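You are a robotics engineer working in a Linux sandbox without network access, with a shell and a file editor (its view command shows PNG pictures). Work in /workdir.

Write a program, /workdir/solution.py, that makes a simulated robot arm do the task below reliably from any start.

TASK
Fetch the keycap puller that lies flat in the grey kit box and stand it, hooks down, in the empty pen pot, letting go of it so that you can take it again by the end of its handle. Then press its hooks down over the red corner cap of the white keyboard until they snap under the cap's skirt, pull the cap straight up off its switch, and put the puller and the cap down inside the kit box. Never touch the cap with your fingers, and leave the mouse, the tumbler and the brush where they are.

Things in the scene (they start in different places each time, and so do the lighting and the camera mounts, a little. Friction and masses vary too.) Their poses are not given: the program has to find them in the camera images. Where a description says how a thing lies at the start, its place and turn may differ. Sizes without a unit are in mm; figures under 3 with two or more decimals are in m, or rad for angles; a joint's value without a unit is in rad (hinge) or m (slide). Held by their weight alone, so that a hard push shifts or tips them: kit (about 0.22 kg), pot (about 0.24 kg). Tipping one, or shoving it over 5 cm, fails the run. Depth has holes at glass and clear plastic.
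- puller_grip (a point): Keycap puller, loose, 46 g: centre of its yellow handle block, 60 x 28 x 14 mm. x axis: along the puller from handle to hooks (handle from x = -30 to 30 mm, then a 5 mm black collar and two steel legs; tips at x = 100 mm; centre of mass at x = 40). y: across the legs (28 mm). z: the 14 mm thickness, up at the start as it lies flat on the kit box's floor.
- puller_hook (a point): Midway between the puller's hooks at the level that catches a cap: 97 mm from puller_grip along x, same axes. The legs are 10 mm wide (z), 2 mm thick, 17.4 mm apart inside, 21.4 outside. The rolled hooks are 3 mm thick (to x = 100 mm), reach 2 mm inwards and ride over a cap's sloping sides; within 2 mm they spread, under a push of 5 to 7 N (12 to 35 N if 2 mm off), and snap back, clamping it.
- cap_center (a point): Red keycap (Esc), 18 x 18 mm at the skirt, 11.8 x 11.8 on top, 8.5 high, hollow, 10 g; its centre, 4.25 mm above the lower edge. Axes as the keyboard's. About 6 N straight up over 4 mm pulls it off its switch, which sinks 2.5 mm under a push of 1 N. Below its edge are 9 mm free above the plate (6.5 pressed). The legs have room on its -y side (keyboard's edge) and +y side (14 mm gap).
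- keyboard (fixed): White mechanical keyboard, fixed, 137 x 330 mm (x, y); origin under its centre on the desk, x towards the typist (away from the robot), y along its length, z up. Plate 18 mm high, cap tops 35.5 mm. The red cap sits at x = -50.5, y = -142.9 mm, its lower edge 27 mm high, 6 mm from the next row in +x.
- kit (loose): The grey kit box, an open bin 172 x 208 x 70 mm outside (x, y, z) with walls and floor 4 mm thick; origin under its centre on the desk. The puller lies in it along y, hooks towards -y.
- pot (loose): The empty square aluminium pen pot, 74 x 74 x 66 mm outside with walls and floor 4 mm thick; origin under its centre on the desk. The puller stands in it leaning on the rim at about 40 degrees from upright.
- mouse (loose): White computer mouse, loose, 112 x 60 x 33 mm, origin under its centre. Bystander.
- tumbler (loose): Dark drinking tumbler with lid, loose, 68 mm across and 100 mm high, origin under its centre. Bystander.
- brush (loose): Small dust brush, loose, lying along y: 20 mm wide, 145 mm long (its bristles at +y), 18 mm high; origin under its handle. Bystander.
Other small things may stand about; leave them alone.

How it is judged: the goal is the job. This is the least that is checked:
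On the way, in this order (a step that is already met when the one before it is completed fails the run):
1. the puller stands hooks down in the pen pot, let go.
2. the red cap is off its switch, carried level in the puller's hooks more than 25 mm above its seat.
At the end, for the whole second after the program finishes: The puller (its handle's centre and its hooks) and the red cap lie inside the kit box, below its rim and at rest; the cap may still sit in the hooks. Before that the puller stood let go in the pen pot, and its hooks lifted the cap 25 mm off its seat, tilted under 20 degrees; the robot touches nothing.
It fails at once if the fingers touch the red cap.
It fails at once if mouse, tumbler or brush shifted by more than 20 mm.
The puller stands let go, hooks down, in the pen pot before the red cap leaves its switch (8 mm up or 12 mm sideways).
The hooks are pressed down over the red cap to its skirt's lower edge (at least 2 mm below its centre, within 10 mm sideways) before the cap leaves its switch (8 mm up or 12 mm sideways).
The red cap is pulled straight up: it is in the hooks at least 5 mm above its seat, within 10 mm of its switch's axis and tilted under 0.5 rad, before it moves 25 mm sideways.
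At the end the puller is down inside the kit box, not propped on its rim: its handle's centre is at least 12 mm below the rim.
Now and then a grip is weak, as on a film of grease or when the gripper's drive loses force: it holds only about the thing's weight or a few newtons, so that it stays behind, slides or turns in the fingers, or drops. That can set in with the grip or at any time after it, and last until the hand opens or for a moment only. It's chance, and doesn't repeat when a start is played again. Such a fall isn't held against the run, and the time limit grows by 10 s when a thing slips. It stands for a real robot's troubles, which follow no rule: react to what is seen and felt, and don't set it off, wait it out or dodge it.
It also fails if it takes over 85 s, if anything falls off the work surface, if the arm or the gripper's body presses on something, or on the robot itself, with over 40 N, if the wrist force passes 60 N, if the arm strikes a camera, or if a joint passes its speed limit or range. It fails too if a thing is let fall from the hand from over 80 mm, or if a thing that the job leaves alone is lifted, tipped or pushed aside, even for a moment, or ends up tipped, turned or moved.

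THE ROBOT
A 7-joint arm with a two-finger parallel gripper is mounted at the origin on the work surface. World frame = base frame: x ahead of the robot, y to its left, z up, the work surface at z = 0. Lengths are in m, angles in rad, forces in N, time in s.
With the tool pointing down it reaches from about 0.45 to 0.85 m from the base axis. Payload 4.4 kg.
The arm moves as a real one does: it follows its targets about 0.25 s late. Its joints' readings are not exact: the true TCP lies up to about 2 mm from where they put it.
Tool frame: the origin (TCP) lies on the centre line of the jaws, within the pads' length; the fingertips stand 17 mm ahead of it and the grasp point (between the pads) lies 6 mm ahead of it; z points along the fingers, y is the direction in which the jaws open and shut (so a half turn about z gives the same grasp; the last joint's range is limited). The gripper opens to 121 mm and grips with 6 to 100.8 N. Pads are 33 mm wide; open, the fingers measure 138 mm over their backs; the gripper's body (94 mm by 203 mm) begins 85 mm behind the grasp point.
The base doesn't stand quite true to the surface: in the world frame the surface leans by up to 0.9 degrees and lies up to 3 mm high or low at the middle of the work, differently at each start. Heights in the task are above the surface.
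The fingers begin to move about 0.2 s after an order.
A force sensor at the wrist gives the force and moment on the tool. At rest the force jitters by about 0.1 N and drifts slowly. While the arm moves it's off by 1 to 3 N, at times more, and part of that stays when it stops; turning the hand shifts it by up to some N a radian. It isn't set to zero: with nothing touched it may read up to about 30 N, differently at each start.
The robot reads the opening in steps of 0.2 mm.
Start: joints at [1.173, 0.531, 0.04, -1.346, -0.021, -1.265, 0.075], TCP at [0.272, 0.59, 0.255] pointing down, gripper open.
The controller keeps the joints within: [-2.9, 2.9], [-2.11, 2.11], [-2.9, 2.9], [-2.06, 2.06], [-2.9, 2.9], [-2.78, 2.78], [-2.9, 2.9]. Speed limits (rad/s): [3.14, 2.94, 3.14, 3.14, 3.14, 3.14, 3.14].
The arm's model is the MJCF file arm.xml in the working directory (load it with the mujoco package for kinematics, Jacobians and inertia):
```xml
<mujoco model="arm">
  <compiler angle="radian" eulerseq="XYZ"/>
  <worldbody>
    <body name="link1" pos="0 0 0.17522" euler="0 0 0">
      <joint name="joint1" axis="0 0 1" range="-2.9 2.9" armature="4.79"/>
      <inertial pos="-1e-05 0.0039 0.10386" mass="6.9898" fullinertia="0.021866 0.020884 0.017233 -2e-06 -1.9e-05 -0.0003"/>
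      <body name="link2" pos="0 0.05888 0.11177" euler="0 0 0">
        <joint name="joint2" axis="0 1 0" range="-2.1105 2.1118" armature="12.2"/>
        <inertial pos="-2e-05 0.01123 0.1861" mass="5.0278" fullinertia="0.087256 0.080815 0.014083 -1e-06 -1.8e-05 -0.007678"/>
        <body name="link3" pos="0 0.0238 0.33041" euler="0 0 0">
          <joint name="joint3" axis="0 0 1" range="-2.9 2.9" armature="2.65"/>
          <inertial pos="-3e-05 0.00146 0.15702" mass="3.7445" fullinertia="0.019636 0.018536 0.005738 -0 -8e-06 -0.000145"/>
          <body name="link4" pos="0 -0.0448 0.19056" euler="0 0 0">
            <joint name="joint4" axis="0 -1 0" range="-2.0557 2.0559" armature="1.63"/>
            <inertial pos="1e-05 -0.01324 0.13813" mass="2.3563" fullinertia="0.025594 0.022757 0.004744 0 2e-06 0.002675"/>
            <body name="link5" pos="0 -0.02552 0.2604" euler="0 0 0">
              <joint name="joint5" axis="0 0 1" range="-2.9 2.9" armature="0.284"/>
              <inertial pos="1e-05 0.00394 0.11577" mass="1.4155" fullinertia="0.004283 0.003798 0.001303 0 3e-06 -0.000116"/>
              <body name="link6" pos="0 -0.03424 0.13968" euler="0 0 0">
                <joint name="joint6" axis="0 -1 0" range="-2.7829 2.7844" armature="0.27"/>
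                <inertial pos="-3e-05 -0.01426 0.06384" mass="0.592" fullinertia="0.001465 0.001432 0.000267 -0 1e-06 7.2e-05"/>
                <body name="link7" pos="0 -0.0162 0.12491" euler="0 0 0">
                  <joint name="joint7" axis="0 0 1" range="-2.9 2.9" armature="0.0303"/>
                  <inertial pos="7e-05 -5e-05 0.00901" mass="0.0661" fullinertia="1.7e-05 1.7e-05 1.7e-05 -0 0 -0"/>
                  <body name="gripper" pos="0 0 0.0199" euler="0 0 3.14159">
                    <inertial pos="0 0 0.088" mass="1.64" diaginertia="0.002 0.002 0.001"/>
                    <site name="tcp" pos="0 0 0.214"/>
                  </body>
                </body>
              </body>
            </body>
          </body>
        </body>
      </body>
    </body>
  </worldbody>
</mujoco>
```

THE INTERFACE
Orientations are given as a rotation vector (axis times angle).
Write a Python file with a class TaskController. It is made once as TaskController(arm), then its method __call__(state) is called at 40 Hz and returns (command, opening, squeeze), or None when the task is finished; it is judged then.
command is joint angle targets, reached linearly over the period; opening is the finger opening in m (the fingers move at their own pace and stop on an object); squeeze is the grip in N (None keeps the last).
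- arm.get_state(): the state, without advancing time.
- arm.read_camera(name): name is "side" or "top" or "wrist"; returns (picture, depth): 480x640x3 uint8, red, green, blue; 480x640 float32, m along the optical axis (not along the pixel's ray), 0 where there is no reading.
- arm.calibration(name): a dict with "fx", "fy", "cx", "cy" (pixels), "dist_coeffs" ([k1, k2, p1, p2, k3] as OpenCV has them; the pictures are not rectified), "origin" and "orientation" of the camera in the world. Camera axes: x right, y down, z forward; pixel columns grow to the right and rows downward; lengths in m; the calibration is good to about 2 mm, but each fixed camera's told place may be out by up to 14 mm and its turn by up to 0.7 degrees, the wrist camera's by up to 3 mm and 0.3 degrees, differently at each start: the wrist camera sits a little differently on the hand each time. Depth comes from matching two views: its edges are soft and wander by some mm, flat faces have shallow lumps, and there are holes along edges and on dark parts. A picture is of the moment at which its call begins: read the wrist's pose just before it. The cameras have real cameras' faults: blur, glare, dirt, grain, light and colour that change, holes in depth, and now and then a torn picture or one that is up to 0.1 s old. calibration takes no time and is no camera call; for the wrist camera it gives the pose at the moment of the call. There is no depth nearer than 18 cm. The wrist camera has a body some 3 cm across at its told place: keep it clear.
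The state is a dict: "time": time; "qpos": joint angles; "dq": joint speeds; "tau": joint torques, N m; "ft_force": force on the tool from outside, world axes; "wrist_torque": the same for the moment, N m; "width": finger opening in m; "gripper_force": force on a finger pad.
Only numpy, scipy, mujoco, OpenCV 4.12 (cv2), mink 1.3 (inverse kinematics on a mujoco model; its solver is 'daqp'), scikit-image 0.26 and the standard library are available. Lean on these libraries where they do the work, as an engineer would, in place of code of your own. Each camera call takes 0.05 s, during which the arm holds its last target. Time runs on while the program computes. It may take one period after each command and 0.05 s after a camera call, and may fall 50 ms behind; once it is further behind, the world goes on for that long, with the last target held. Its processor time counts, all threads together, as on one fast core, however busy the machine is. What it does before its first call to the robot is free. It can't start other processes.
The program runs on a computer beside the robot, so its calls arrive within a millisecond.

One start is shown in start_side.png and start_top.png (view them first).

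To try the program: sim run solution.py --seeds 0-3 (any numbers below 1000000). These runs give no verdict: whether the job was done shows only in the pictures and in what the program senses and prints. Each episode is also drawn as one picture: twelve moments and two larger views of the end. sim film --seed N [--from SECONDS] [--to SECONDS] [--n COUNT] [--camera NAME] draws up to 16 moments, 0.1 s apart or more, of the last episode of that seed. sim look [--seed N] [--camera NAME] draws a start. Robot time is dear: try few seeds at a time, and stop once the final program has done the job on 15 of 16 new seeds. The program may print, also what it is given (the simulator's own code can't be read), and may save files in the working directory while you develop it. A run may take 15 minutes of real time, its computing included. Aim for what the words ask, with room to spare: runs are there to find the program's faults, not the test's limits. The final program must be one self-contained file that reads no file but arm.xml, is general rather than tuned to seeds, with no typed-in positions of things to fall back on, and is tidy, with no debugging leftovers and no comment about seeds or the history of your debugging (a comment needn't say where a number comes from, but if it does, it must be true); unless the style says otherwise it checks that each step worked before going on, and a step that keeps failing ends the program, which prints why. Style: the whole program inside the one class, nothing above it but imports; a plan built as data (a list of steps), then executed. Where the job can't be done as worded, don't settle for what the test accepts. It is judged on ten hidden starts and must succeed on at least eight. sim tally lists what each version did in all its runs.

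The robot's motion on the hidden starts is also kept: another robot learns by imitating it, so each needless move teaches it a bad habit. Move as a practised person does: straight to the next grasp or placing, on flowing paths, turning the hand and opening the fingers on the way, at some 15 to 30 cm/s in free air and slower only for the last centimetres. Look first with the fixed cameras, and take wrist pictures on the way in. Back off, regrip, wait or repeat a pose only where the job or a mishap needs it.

View /workdir/start_side.png

View /workdir/start_top.png

```bash
cd /workdir; ls -la; cat arm.xml | head -5; sim --help; sim run --help; sim film --help; sim look --help; nproc; python -V
```

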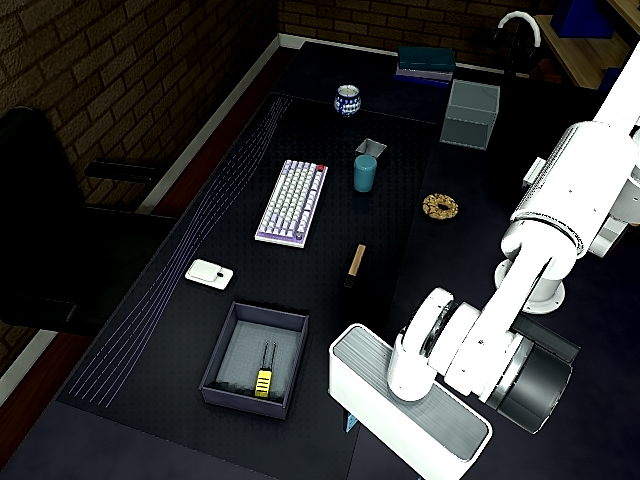

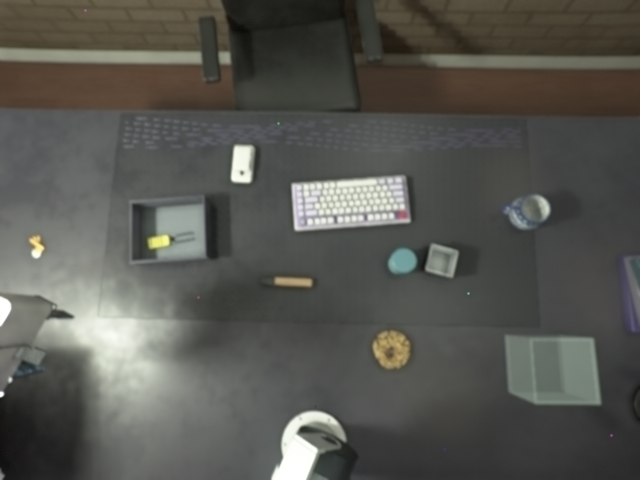

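```text
total 676
drwxr-xr-x  3 agent agent   4096 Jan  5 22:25 .
drwxr-xr-x 23 root  root    4096 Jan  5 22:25 ..
-rw-r--r--  1 agent agent   2417 Jan  1  1970 arm.xml
drwxr-xr-x  2 agent agent   4096 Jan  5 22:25 pics
-rw-r--r--  1 agent agent 385428 Jan  1  1970 start_side.png
-rw-r--r--  1 agent agent 283150 Jan  1  1970 start_top.png
<mujoco model="arm">
  <compiler angle="radian" eulerseq="XYZ"/>
  <worldbody>
    <body name="link1" pos="0 0 0.17522" euler="0 0 0">
      <joint name="joint1" axis="0 0 1" range="-2.9 2.9" armature="4.79"/>
usage: sim [-h] {run,look,film,tally} ...

positional arguments:
  {run,look,film,tally}

options:
  -h, --help            show this help message and exit
usage: sim run [-h] [--seeds SEEDS] [--film] program

positional arguments:
  program

options:
  -h, --help     show this help message and exit
  --seeds SEEDS
  --film
usage: sim film [-h] [--seed SEED] [--from START] [--to STOP] [--n N]
                [--camera CAMERA]

options:
  -h, --help       show this help message and exit
  --seed SEED
  --from START
  --to STOP
  --n N
  --camera CAMERA
usage: sim look [-h] [--seed SEED] [--camera CAMERA]

options:
  -h, --help       show this help message and exit
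  --seed SEED
  --camera CAMERA
4
Python 3.13.15
```

```bash
cd /workdir; mkdir -p data; cat > grab.py <<'E'
import numpy as np, pickle, time, os
class TaskController:
    def __init__(s, arm):
        s.arm=arm
    def __call__(s, st):
        d={'state':st}
        for n in ['top','side','wrist']:
            d[n]=(s.arm.calibration(n),)+tuple(s.arm.read_camera(n))
            d[n+'2']=(s.arm.calibration(n),)+tuple(s.arm.read_camera(n))
            print(n,d[n][0])
        print(st)
        k=len([f for f in os.listdir('/workdir/data') if f.startswith('start')])
        pickle.dump(d,open('/workdir/data/start_%.5f.pkl'%abs(d['top'][0]['origin'][0]),'wb'))
        return None
E
time sim run grab.py --seeds 0-3; ls -la data pics; sim look --seed 1 --camera wrist; sim tally
```

```text
seed 0: ran (1.6 s)
  peaks (forces smoothed over 0.04 s; joint_speed as a share of its limit): {'wrist_N': 0.04, 'joint_speed': 0.0}
  printed:
    top {'fx': 426.4266666666666, 'fy': 426.4266666666666, 'cx': 319.5, 'cy': 239.5, 'dist_coeffs': array([-0.05,  0.06,  0.  ,  0.  ,  0.  ]), 'origin': array([ 0.36108186, -0.01856854,  1.19456414]), 'orientation': array([-2.13061152,  2.12107576, -0.17729913])}
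    side {'fx': 493.69, 'fy': 493.69, 'cx': 316.42, 'cy': 217.2, 'dist_coeffs': array([0., 0., 0., 0., 0.]), 'origin': array([0.30187431, 0.8468182 , 1.02976639]), 'orientation': array([-0.41230075,  2.80850311, -1.07993693])}
    wrist {'fx': 391.39, 'fy': 390.83, 'cx': 319.61, 'cy': 235.37, 'dist_coeffs': array([-5.494e-02,  6.203e-02,  2.200e-04, -4.000e-05, -2.105e-02]), 'origin': array([0.31992862, 0.64424269, 0.45070509]), 'orientation': array([ 2.86814527, -0.62956058, -0.06578025])}
    {'time': 0.0, 'qpos': array([ 1.17330187,  0.53120884,  0.04037116, -1.34648205, -0.02127129,
           -1.26500585,  0.0754029 ]), 'dq': array([-0.00166608, -0.00077778, -0.00135832, -0.0001934 ,  0.00120645,
            0.00289261,  0.00011069]), 'tau': array([-1.83416273e-01, -5.00494649e+01, -2.19301970e+00,  1.66800867e+01,
           -1.03992066e+00, -3.38373363e-02,  6.09705833e-02]), 'ft_force': array([  3.99849509,   7.69629176, -12.89200172]), 'wrist_torque': array([ 0.17747035, -0.23246011, -0.08509282]), 'gripper_force': 0.0, 'width': 0.121047}
seed 1: ran (1.6 s)
  peaks (forces smoothed over 0.04 s; joint_speed as a share of its limit): {'wrist_N': 0.04, 'joint_speed': 0.0}
  printed:
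    top {'fx': 426.4266666666666, 'fy': 426.4266666666666, 'cx': 319.5, 'cy': 239.5, 'dist_coeffs': array([-0.05,  0.06,  0.  ,  0.  ,  0.  ]), 'origin': array([0.36474526, 0.01605983, 1.16983858]), 'orientation': array([-2.16037129,  2.12476524, -0.20401894])}
    side {'fx': 493.69, 'fy': 493.69, 'cx': 316.42, 'cy': 217.2, 'dist_coeffs': array([0., 0., 0., 0., 0.]), 'origin': array([0.33094813, 0.85282471, 1.01876763]), 'orientation': array([-0.37333427,  2.82865956, -1.10983747])}
    wrist {'fx': 391.39, 'fy': 390.83, 'cx': 319.61, 'cy': 235.37, 'dist_coeffs': array([-5.494e-02,  6.203e-02,  2.200e-04, -4.000e-05, -2.105e-02]), 'origin': array([0.31999412, 0.64441949, 0.45100604]), 'orientation': array([ 2.8687894 , -0.62969276, -0.06566129])}
    {'time': 0.0, 'qpos': array([ 1.17331661,  0.53121123,  0.0403719 , -1.34583119, -0.02126541,
           -1.26501192,  0.07539916]), 'dq': array([-0.00136072, -0.00012734,  0.00191235,  0.0016495 ,  0.00099761,
            0.00087579,  0.00090082]), 'tau': array([-6.25776973e-01, -4.94442789e+01, -2.26053202e+00,  1.83382819e+01,
           -1.01838159e+00,  4.93385463e-02,  5.97607079e-02]), 'ft_force': array([ 1.1491952 , -7.32912534, -3.32416184]), 'wrist_torque': array([-0.07633212,  0.02526981, -0.09389285]), 'gripper_force': 0.0, 'width': 0.121047}
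seed 2: ran (1.6 s)
  peaks (forces smoothed over 0.04 s; joint_speed as a share of its limit): {'wrist_N': 0.02, 'joint_speed': 0.0}
  printed:
    top {'fx': 426.4266666666666, 'fy': 426.4266666666666, 'cx': 319.5, 'cy': 239.5, 'dist_coeffs': array([-0.05,  0.06,  0.  ,  0.  ,  0.  ]), 'origin': array([ 0.35195186, -0.02963393,  1.17628891]), 'orientation': array([-2.10352658,  2.10930952, -0.14644287])}
    side {'fx': 493.69, 'fy': 493.69, 'cx': 316.42, 'cy': 217.2, 'dist_coeffs': array([0., 0., 0., 0., 0.]), 'origin': array([0.30279945, 0.85710716, 1.03394678]), 'orientation': array([-0.43273482,  2.79685905, -1.08581017])}
    wrist {'fx': 391.39, 'fy': 390.83, 'cx': 319.61, 'cy': 235.37, 'dist_coeffs': array([-5.494e-02,  6.203e-02,  2.200e-04, -4.000e-05, -2.105e-02]), 'origin': array([0.31997842, 0.64434605, 0.45021214]), 'orientation': array([ 2.86748557, -0.62942433, -0.06594638])}
    {'time': 0.0, 'qpos': array([ 1.1733035 ,  0.53188946,  0.04036908, -1.34648022, -0.02127401,
           -1.26499644,  0.07540031]), 'dq': array([ 0.00096153,  0.00065769,  0.00092395, -0.00128531,  0.00081864,
           -0.00031253,  0.00026899]), 'tau': array([-7.39275925e-02, -4.66874156e+01, -2.23738758e+00,  1.66430193e+01,
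           -1.01251698e+00, -4.45925645e-02, -1.05936547e-02]), 'ft_force': array([ -0.29885715,  -2.79940911, -11.06144528]), 'wrist_torque': array([ 0.11007536,  0.14674318, -0.04105265]), 'gripper_force': 0.0, 'width': 0.121047}
seed 3: ran (1.6 s)
  peaks (forces smoothed over 0.04 s; joint_speed as a share of its limit): {'wrist_N': 0.06, 'joint_speed': 0.0}
  printed:
    top {'fx': 426.4266666666666, 'fy': 426.4266666666666, 'cx': 319.5, 'cy': 239.5, 'dist_coeffs': array([-0.05,  0.06,  0.  ,  0.  ,  0.  ]), 'origin': array([ 0.36508326, -0.02560954,  1.20365715]), 'orientation': array([-2.15715109,  2.12531807, -0.15539736])}
    side {'fx': 493.69, 'fy': 493.69, 'cx': 316.42, 'cy': 217.2, 'dist_coeffs': array([0., 0., 0., 0., 0.]), 'origin': array([0.30372534, 0.86917775, 1.01418264]), 'orientation': array([-0.38742233,  2.80618327, -1.0902446 ])}
    wrist {'fx': 391.39, 'fy': 390.83, 'cx': 319.61, 'cy': 235.37, 'dist_coeffs': array([-5.494e-02,  6.203e-02,  2.200e-04, -4.000e-05, -2.105e-02]), 'origin': array([0.32006428, 0.6445117 , 0.45051689]), 'orientation': array([ 2.86812482, -0.62961324, -0.06580273])}
    {'time': 0.0, 'qpos': array([ 1.17328339,  0.5318894 ,  0.04035939, -1.34582919, -0.02127823,
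           -1.26499978,  0.07540102]), 'dq': array([ 1.28838682e-04,  9.07004428e-04, -5.59651162e-04, -7.89309366e-04,
            6.56558664e-05, -7.74346135e-04, -3.59838784e-04]), 'tau': array([ 6.18322733e-01, -4.66320790e+01, -1.93783971e+00,  1.80454895e+01,
           -9.59330247e-01,  1.84420611e-03,  7.40814808e-02]), 'ft_force': array([ 3.63026807, -0.01267004,  0.34278484]), 'wrist_torque': array([ 0.00044312, -0.05038722, -0.02763858]), 'gripper_force': 0.0, 'width': 0.121047}
4 run
data:
total 50424
drwxr-xr-x 2 agent agent     4096 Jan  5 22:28 .
drwxr-xr-x 4 agent agent     4096 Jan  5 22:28 ..
-rw-r--r-- 1 agent agent 12905128 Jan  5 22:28 start_0.35195.pkl
-rw-r--r-- 1 agent agent 12905128 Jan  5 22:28 start_0.36108.pkl
-rw-r--r-- 1 agent agent 12905128 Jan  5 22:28 start_0.36475.pkl
-rw-r--r-- 1 agent agent 12905128 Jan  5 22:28 start_0.36508.pkl

pics:
total 8
drwxr-xr-x 2 agent agent 4096 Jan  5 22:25 .
drwxr-xr-x 4 agent agent 4096 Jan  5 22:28 ..
picture: /workdir/pics/look_1.png
version 1, grab.py: 4 runs, on seeds 0-3; peak wrist force 0 N, highest fall 0 mm, largest shift of a thing to be left alone 0 mm
The program as it stands hasn't run.

real	0m9.081s
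user	0m0.027s
sys	0m0.009s
```

```bash
cd /workdir; mv data/start_0.36108.pkl data/s0.pkl; mv data/start_0.36475.pkl data/s1.pkl; mv data/start_0.35195.pkl data/s2.pkl; mv data/start_0.36508.pkl data/s3.pkl
cat > util.py <<'E'
import numpy as np, cv2, pickle
from scipy.spatial.transform import Rotation as R
def cloud(cal,depth):
    K=np.array([[cal['fx'],0,cal['cx']],[0,cal['fy'],cal['cy']],[0,0,1]])
    u,v=np.meshgrid(np.arange(640),np.arange(480))
    xy=cv2.undistortPoints(np.stack([u,v],-1).reshape(-1,1,2).astype(np.float32),K,cal['dist_coeffs']).reshape(480,640,2)
    P=np.dstack([xy,np.ones((480,640))])*depth[...,None]
    return P@R.from_rotvec(cal['orientation']).as_matrix().T+cal['origin']
def hcol(z,ok,lo=-0.02,hi=0.12):
    im=cv2.applyColorMap(np.clip((z-lo)/(hi-lo)*255,0,255).astype(np.uint8),cv2.COLORMAP_TURBO); im[~ok]=0; return im
E
python - <<'E'
from util import *
for cam in ['top','side']:
    rows=[]
    for s in range(4):
        d=pickle.load(open(f'data/s{s}.pkl','rb'))
        cal,im,dep=d[cam]
        rows.append(np.hstack([im[...,::-1],hcol(cloud(cal,dep)[...,2],dep>0)]))
    cv2.imwrite(f'pics/{cam}.png',np.vstack(rows))
E
```

View /workdir/pics/top.png

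View /workdir/pics/side.png

View /workdir/pics/look_1.png

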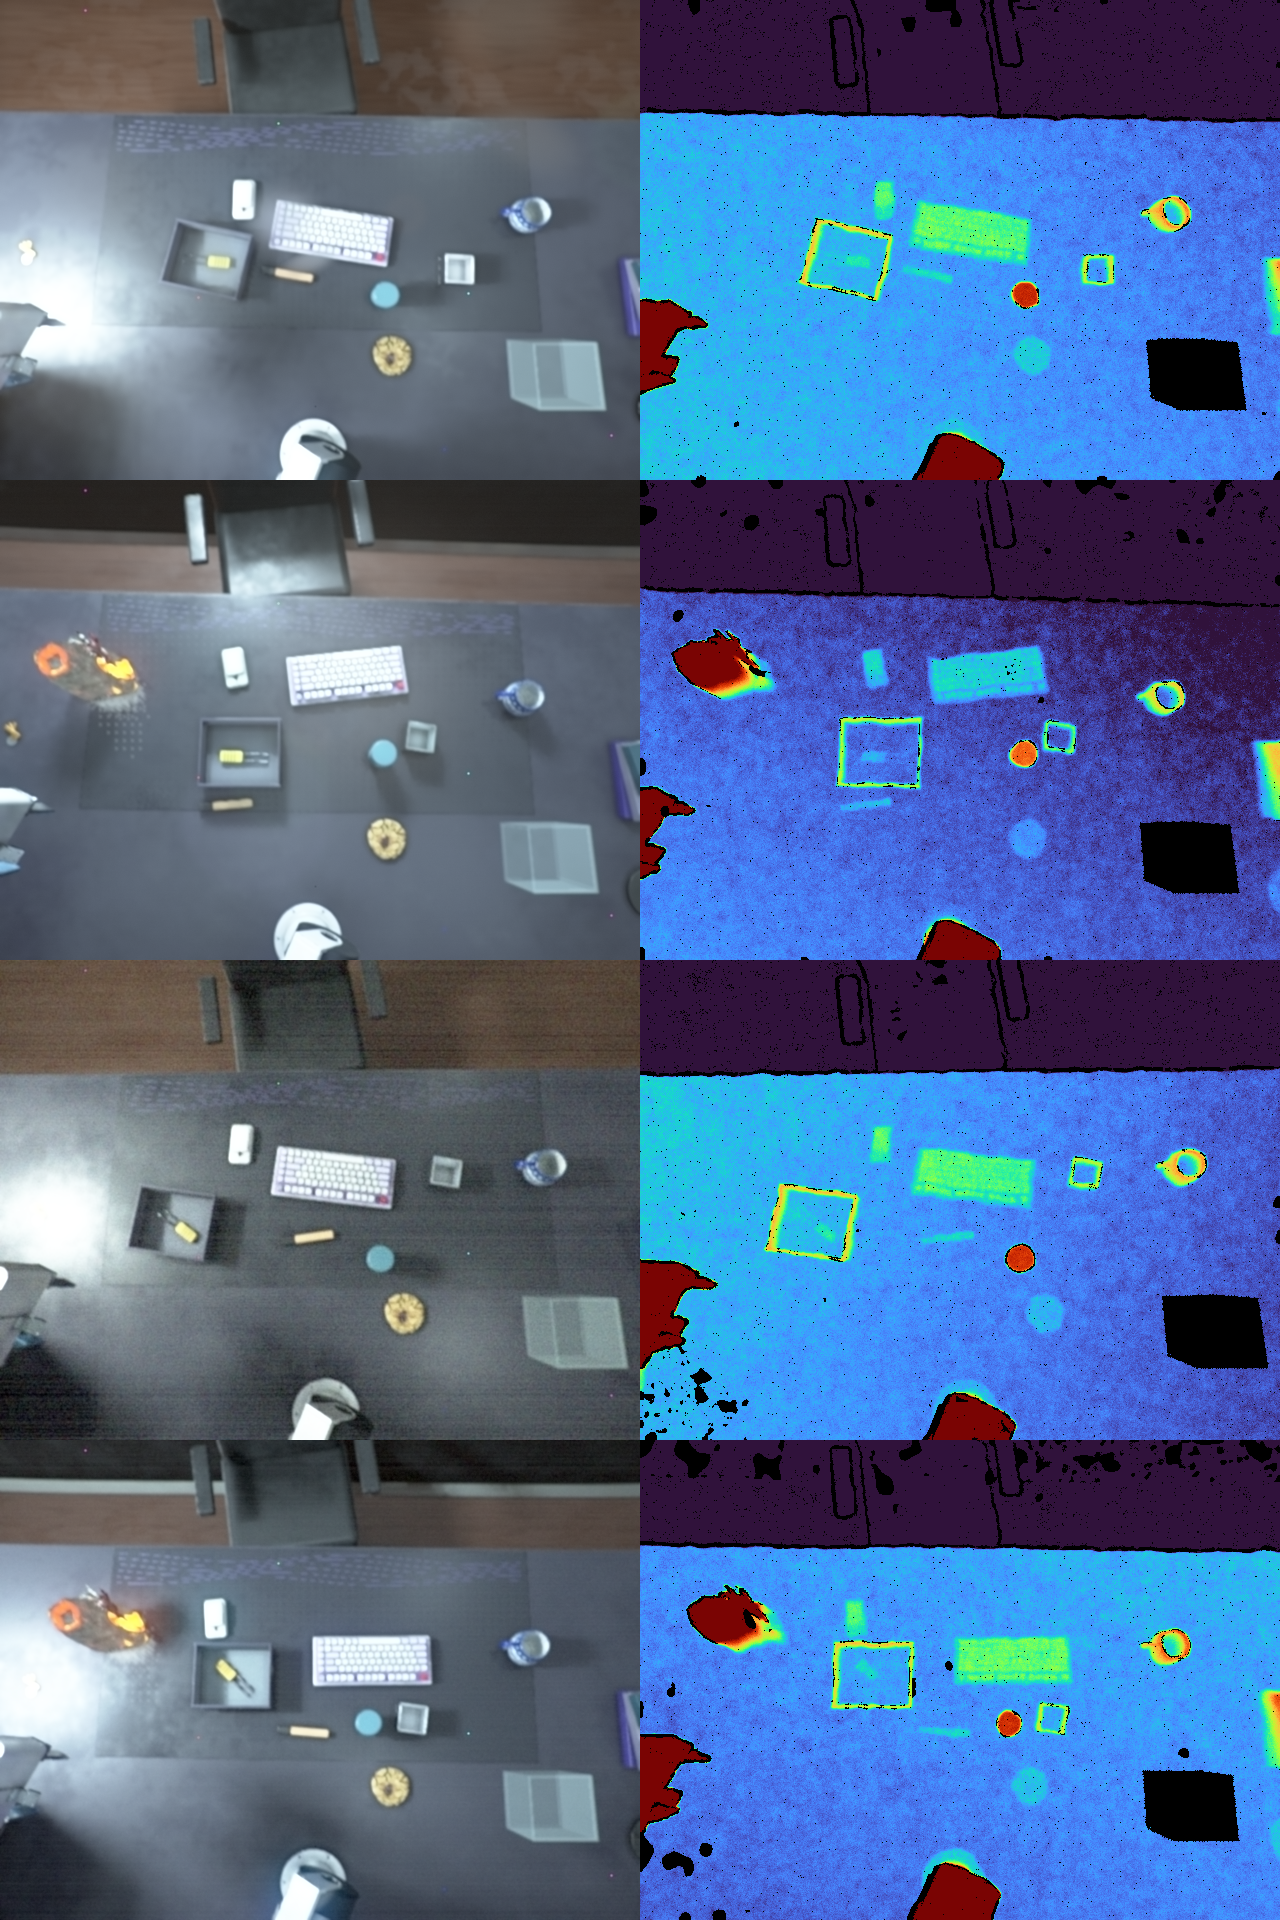

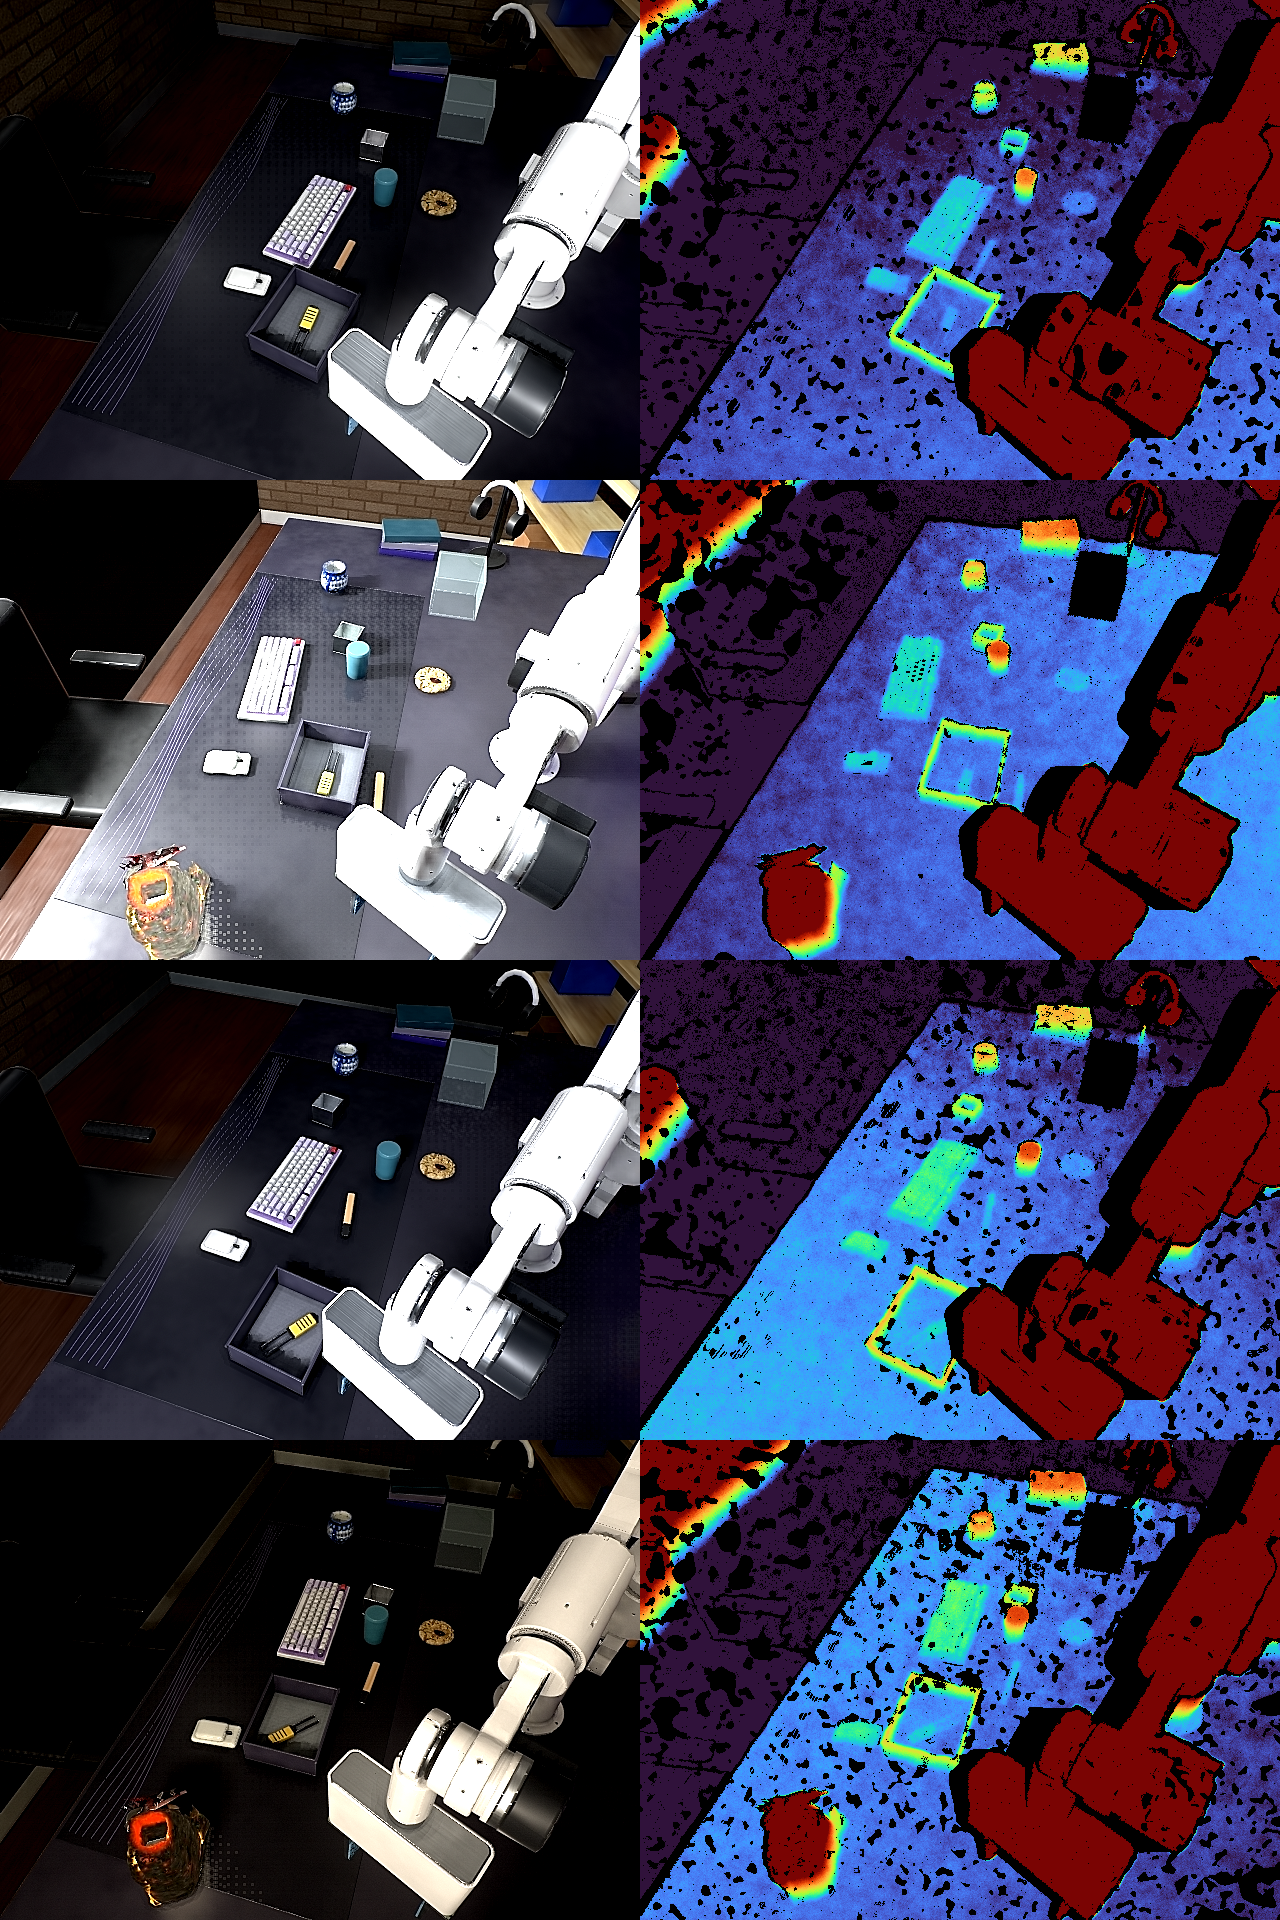

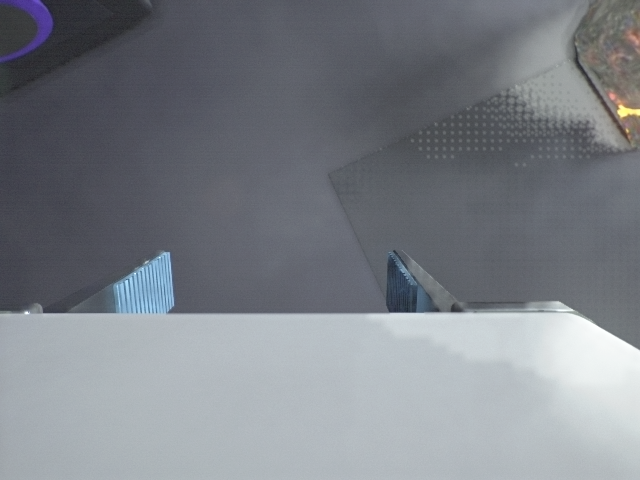

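```bash
cd /workdir; python - <<'E'
from util import *
import mujoco
np.set_printoptions(precision=4,suppress=True)
m=mujoco.MjModel.from_xml_path('arm.xml');D=mujoco.MjData(m)
for s in range(4):
    d=pickle.load(open(f'data/s{s}.pkl','rb'))
    D.qpos[:]=d['state']['qpos'];mujoco.mj_kinematics(m,D)
    p=D.site_xpos[0];Rt=D.site_xmat[0].reshape(3,3)
    c=d['wrist'][0]
    if s==0: print(p,Rt)
    print(Rt.T@(c['origin']-p));print(Rt.T@R.from_rotvec(c['orientation']).as_matrix())
E
for s in 4 5 6 7 8 9 10 11 12 13 14 15; do sim look --seed $s --camera top >/dev/null; done
python - <<'E'
import cv2,numpy as np
ims=[cv2.imread(f'/workdir/pics/look_{s}.png')[90:420] for s in range(4,16)]
print(ims[0].shape)
cv2.imwrite('/workdir/pics/m.png',np.vstack([np.hstack(ims[i:i+3]) for i in range(0,12,3)]))
E
```

View /workdir/pics/m.png

```text
[0.2718 0.5901 0.2552] [[ 0.4184  0.9083 -0.0004]
 [ 0.9083 -0.4184 -0.0006]
 [-0.0007 -0.0001 -1.    ]]
[ 0.0692  0.021  -0.1955]
[[-0.0005 -0.9783 -0.2071]
 [ 1.     -0.0005  0.0002]
 [-0.0003 -0.2071  0.9783]]
[ 0.0692  0.021  -0.1956]
[[-0.0005 -0.9783 -0.207 ]
 [ 1.     -0.0005  0.0002]
 [-0.0003 -0.207   0.9783]]
[ 0.0692  0.021  -0.1955]
[[-0.0005 -0.9783 -0.2071]
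 [ 1.     -0.0005  0.0002]
 [-0.0003 -0.2071  0.9783]]
[ 0.0692  0.021  -0.1956]
[[-0.0005 -0.9783 -0.2071]
 [ 1.     -0.0005  0.0002]
 [-0.0003 -0.2071  0.9783]]
[ WARN:0@0.091] global loadsave.cpp:275 findDecoder imread_('/workdir/pics/look_14.png'): can't open/read file: check file path/integrity
Traceback (most recent call last):
  File "<stdin>", line 2, in <module>
TypeError: 'NoneType' object is not subscriptable
```

```text
The path /workdir/pics/m.png does not exist. Please provide a valid path.
```

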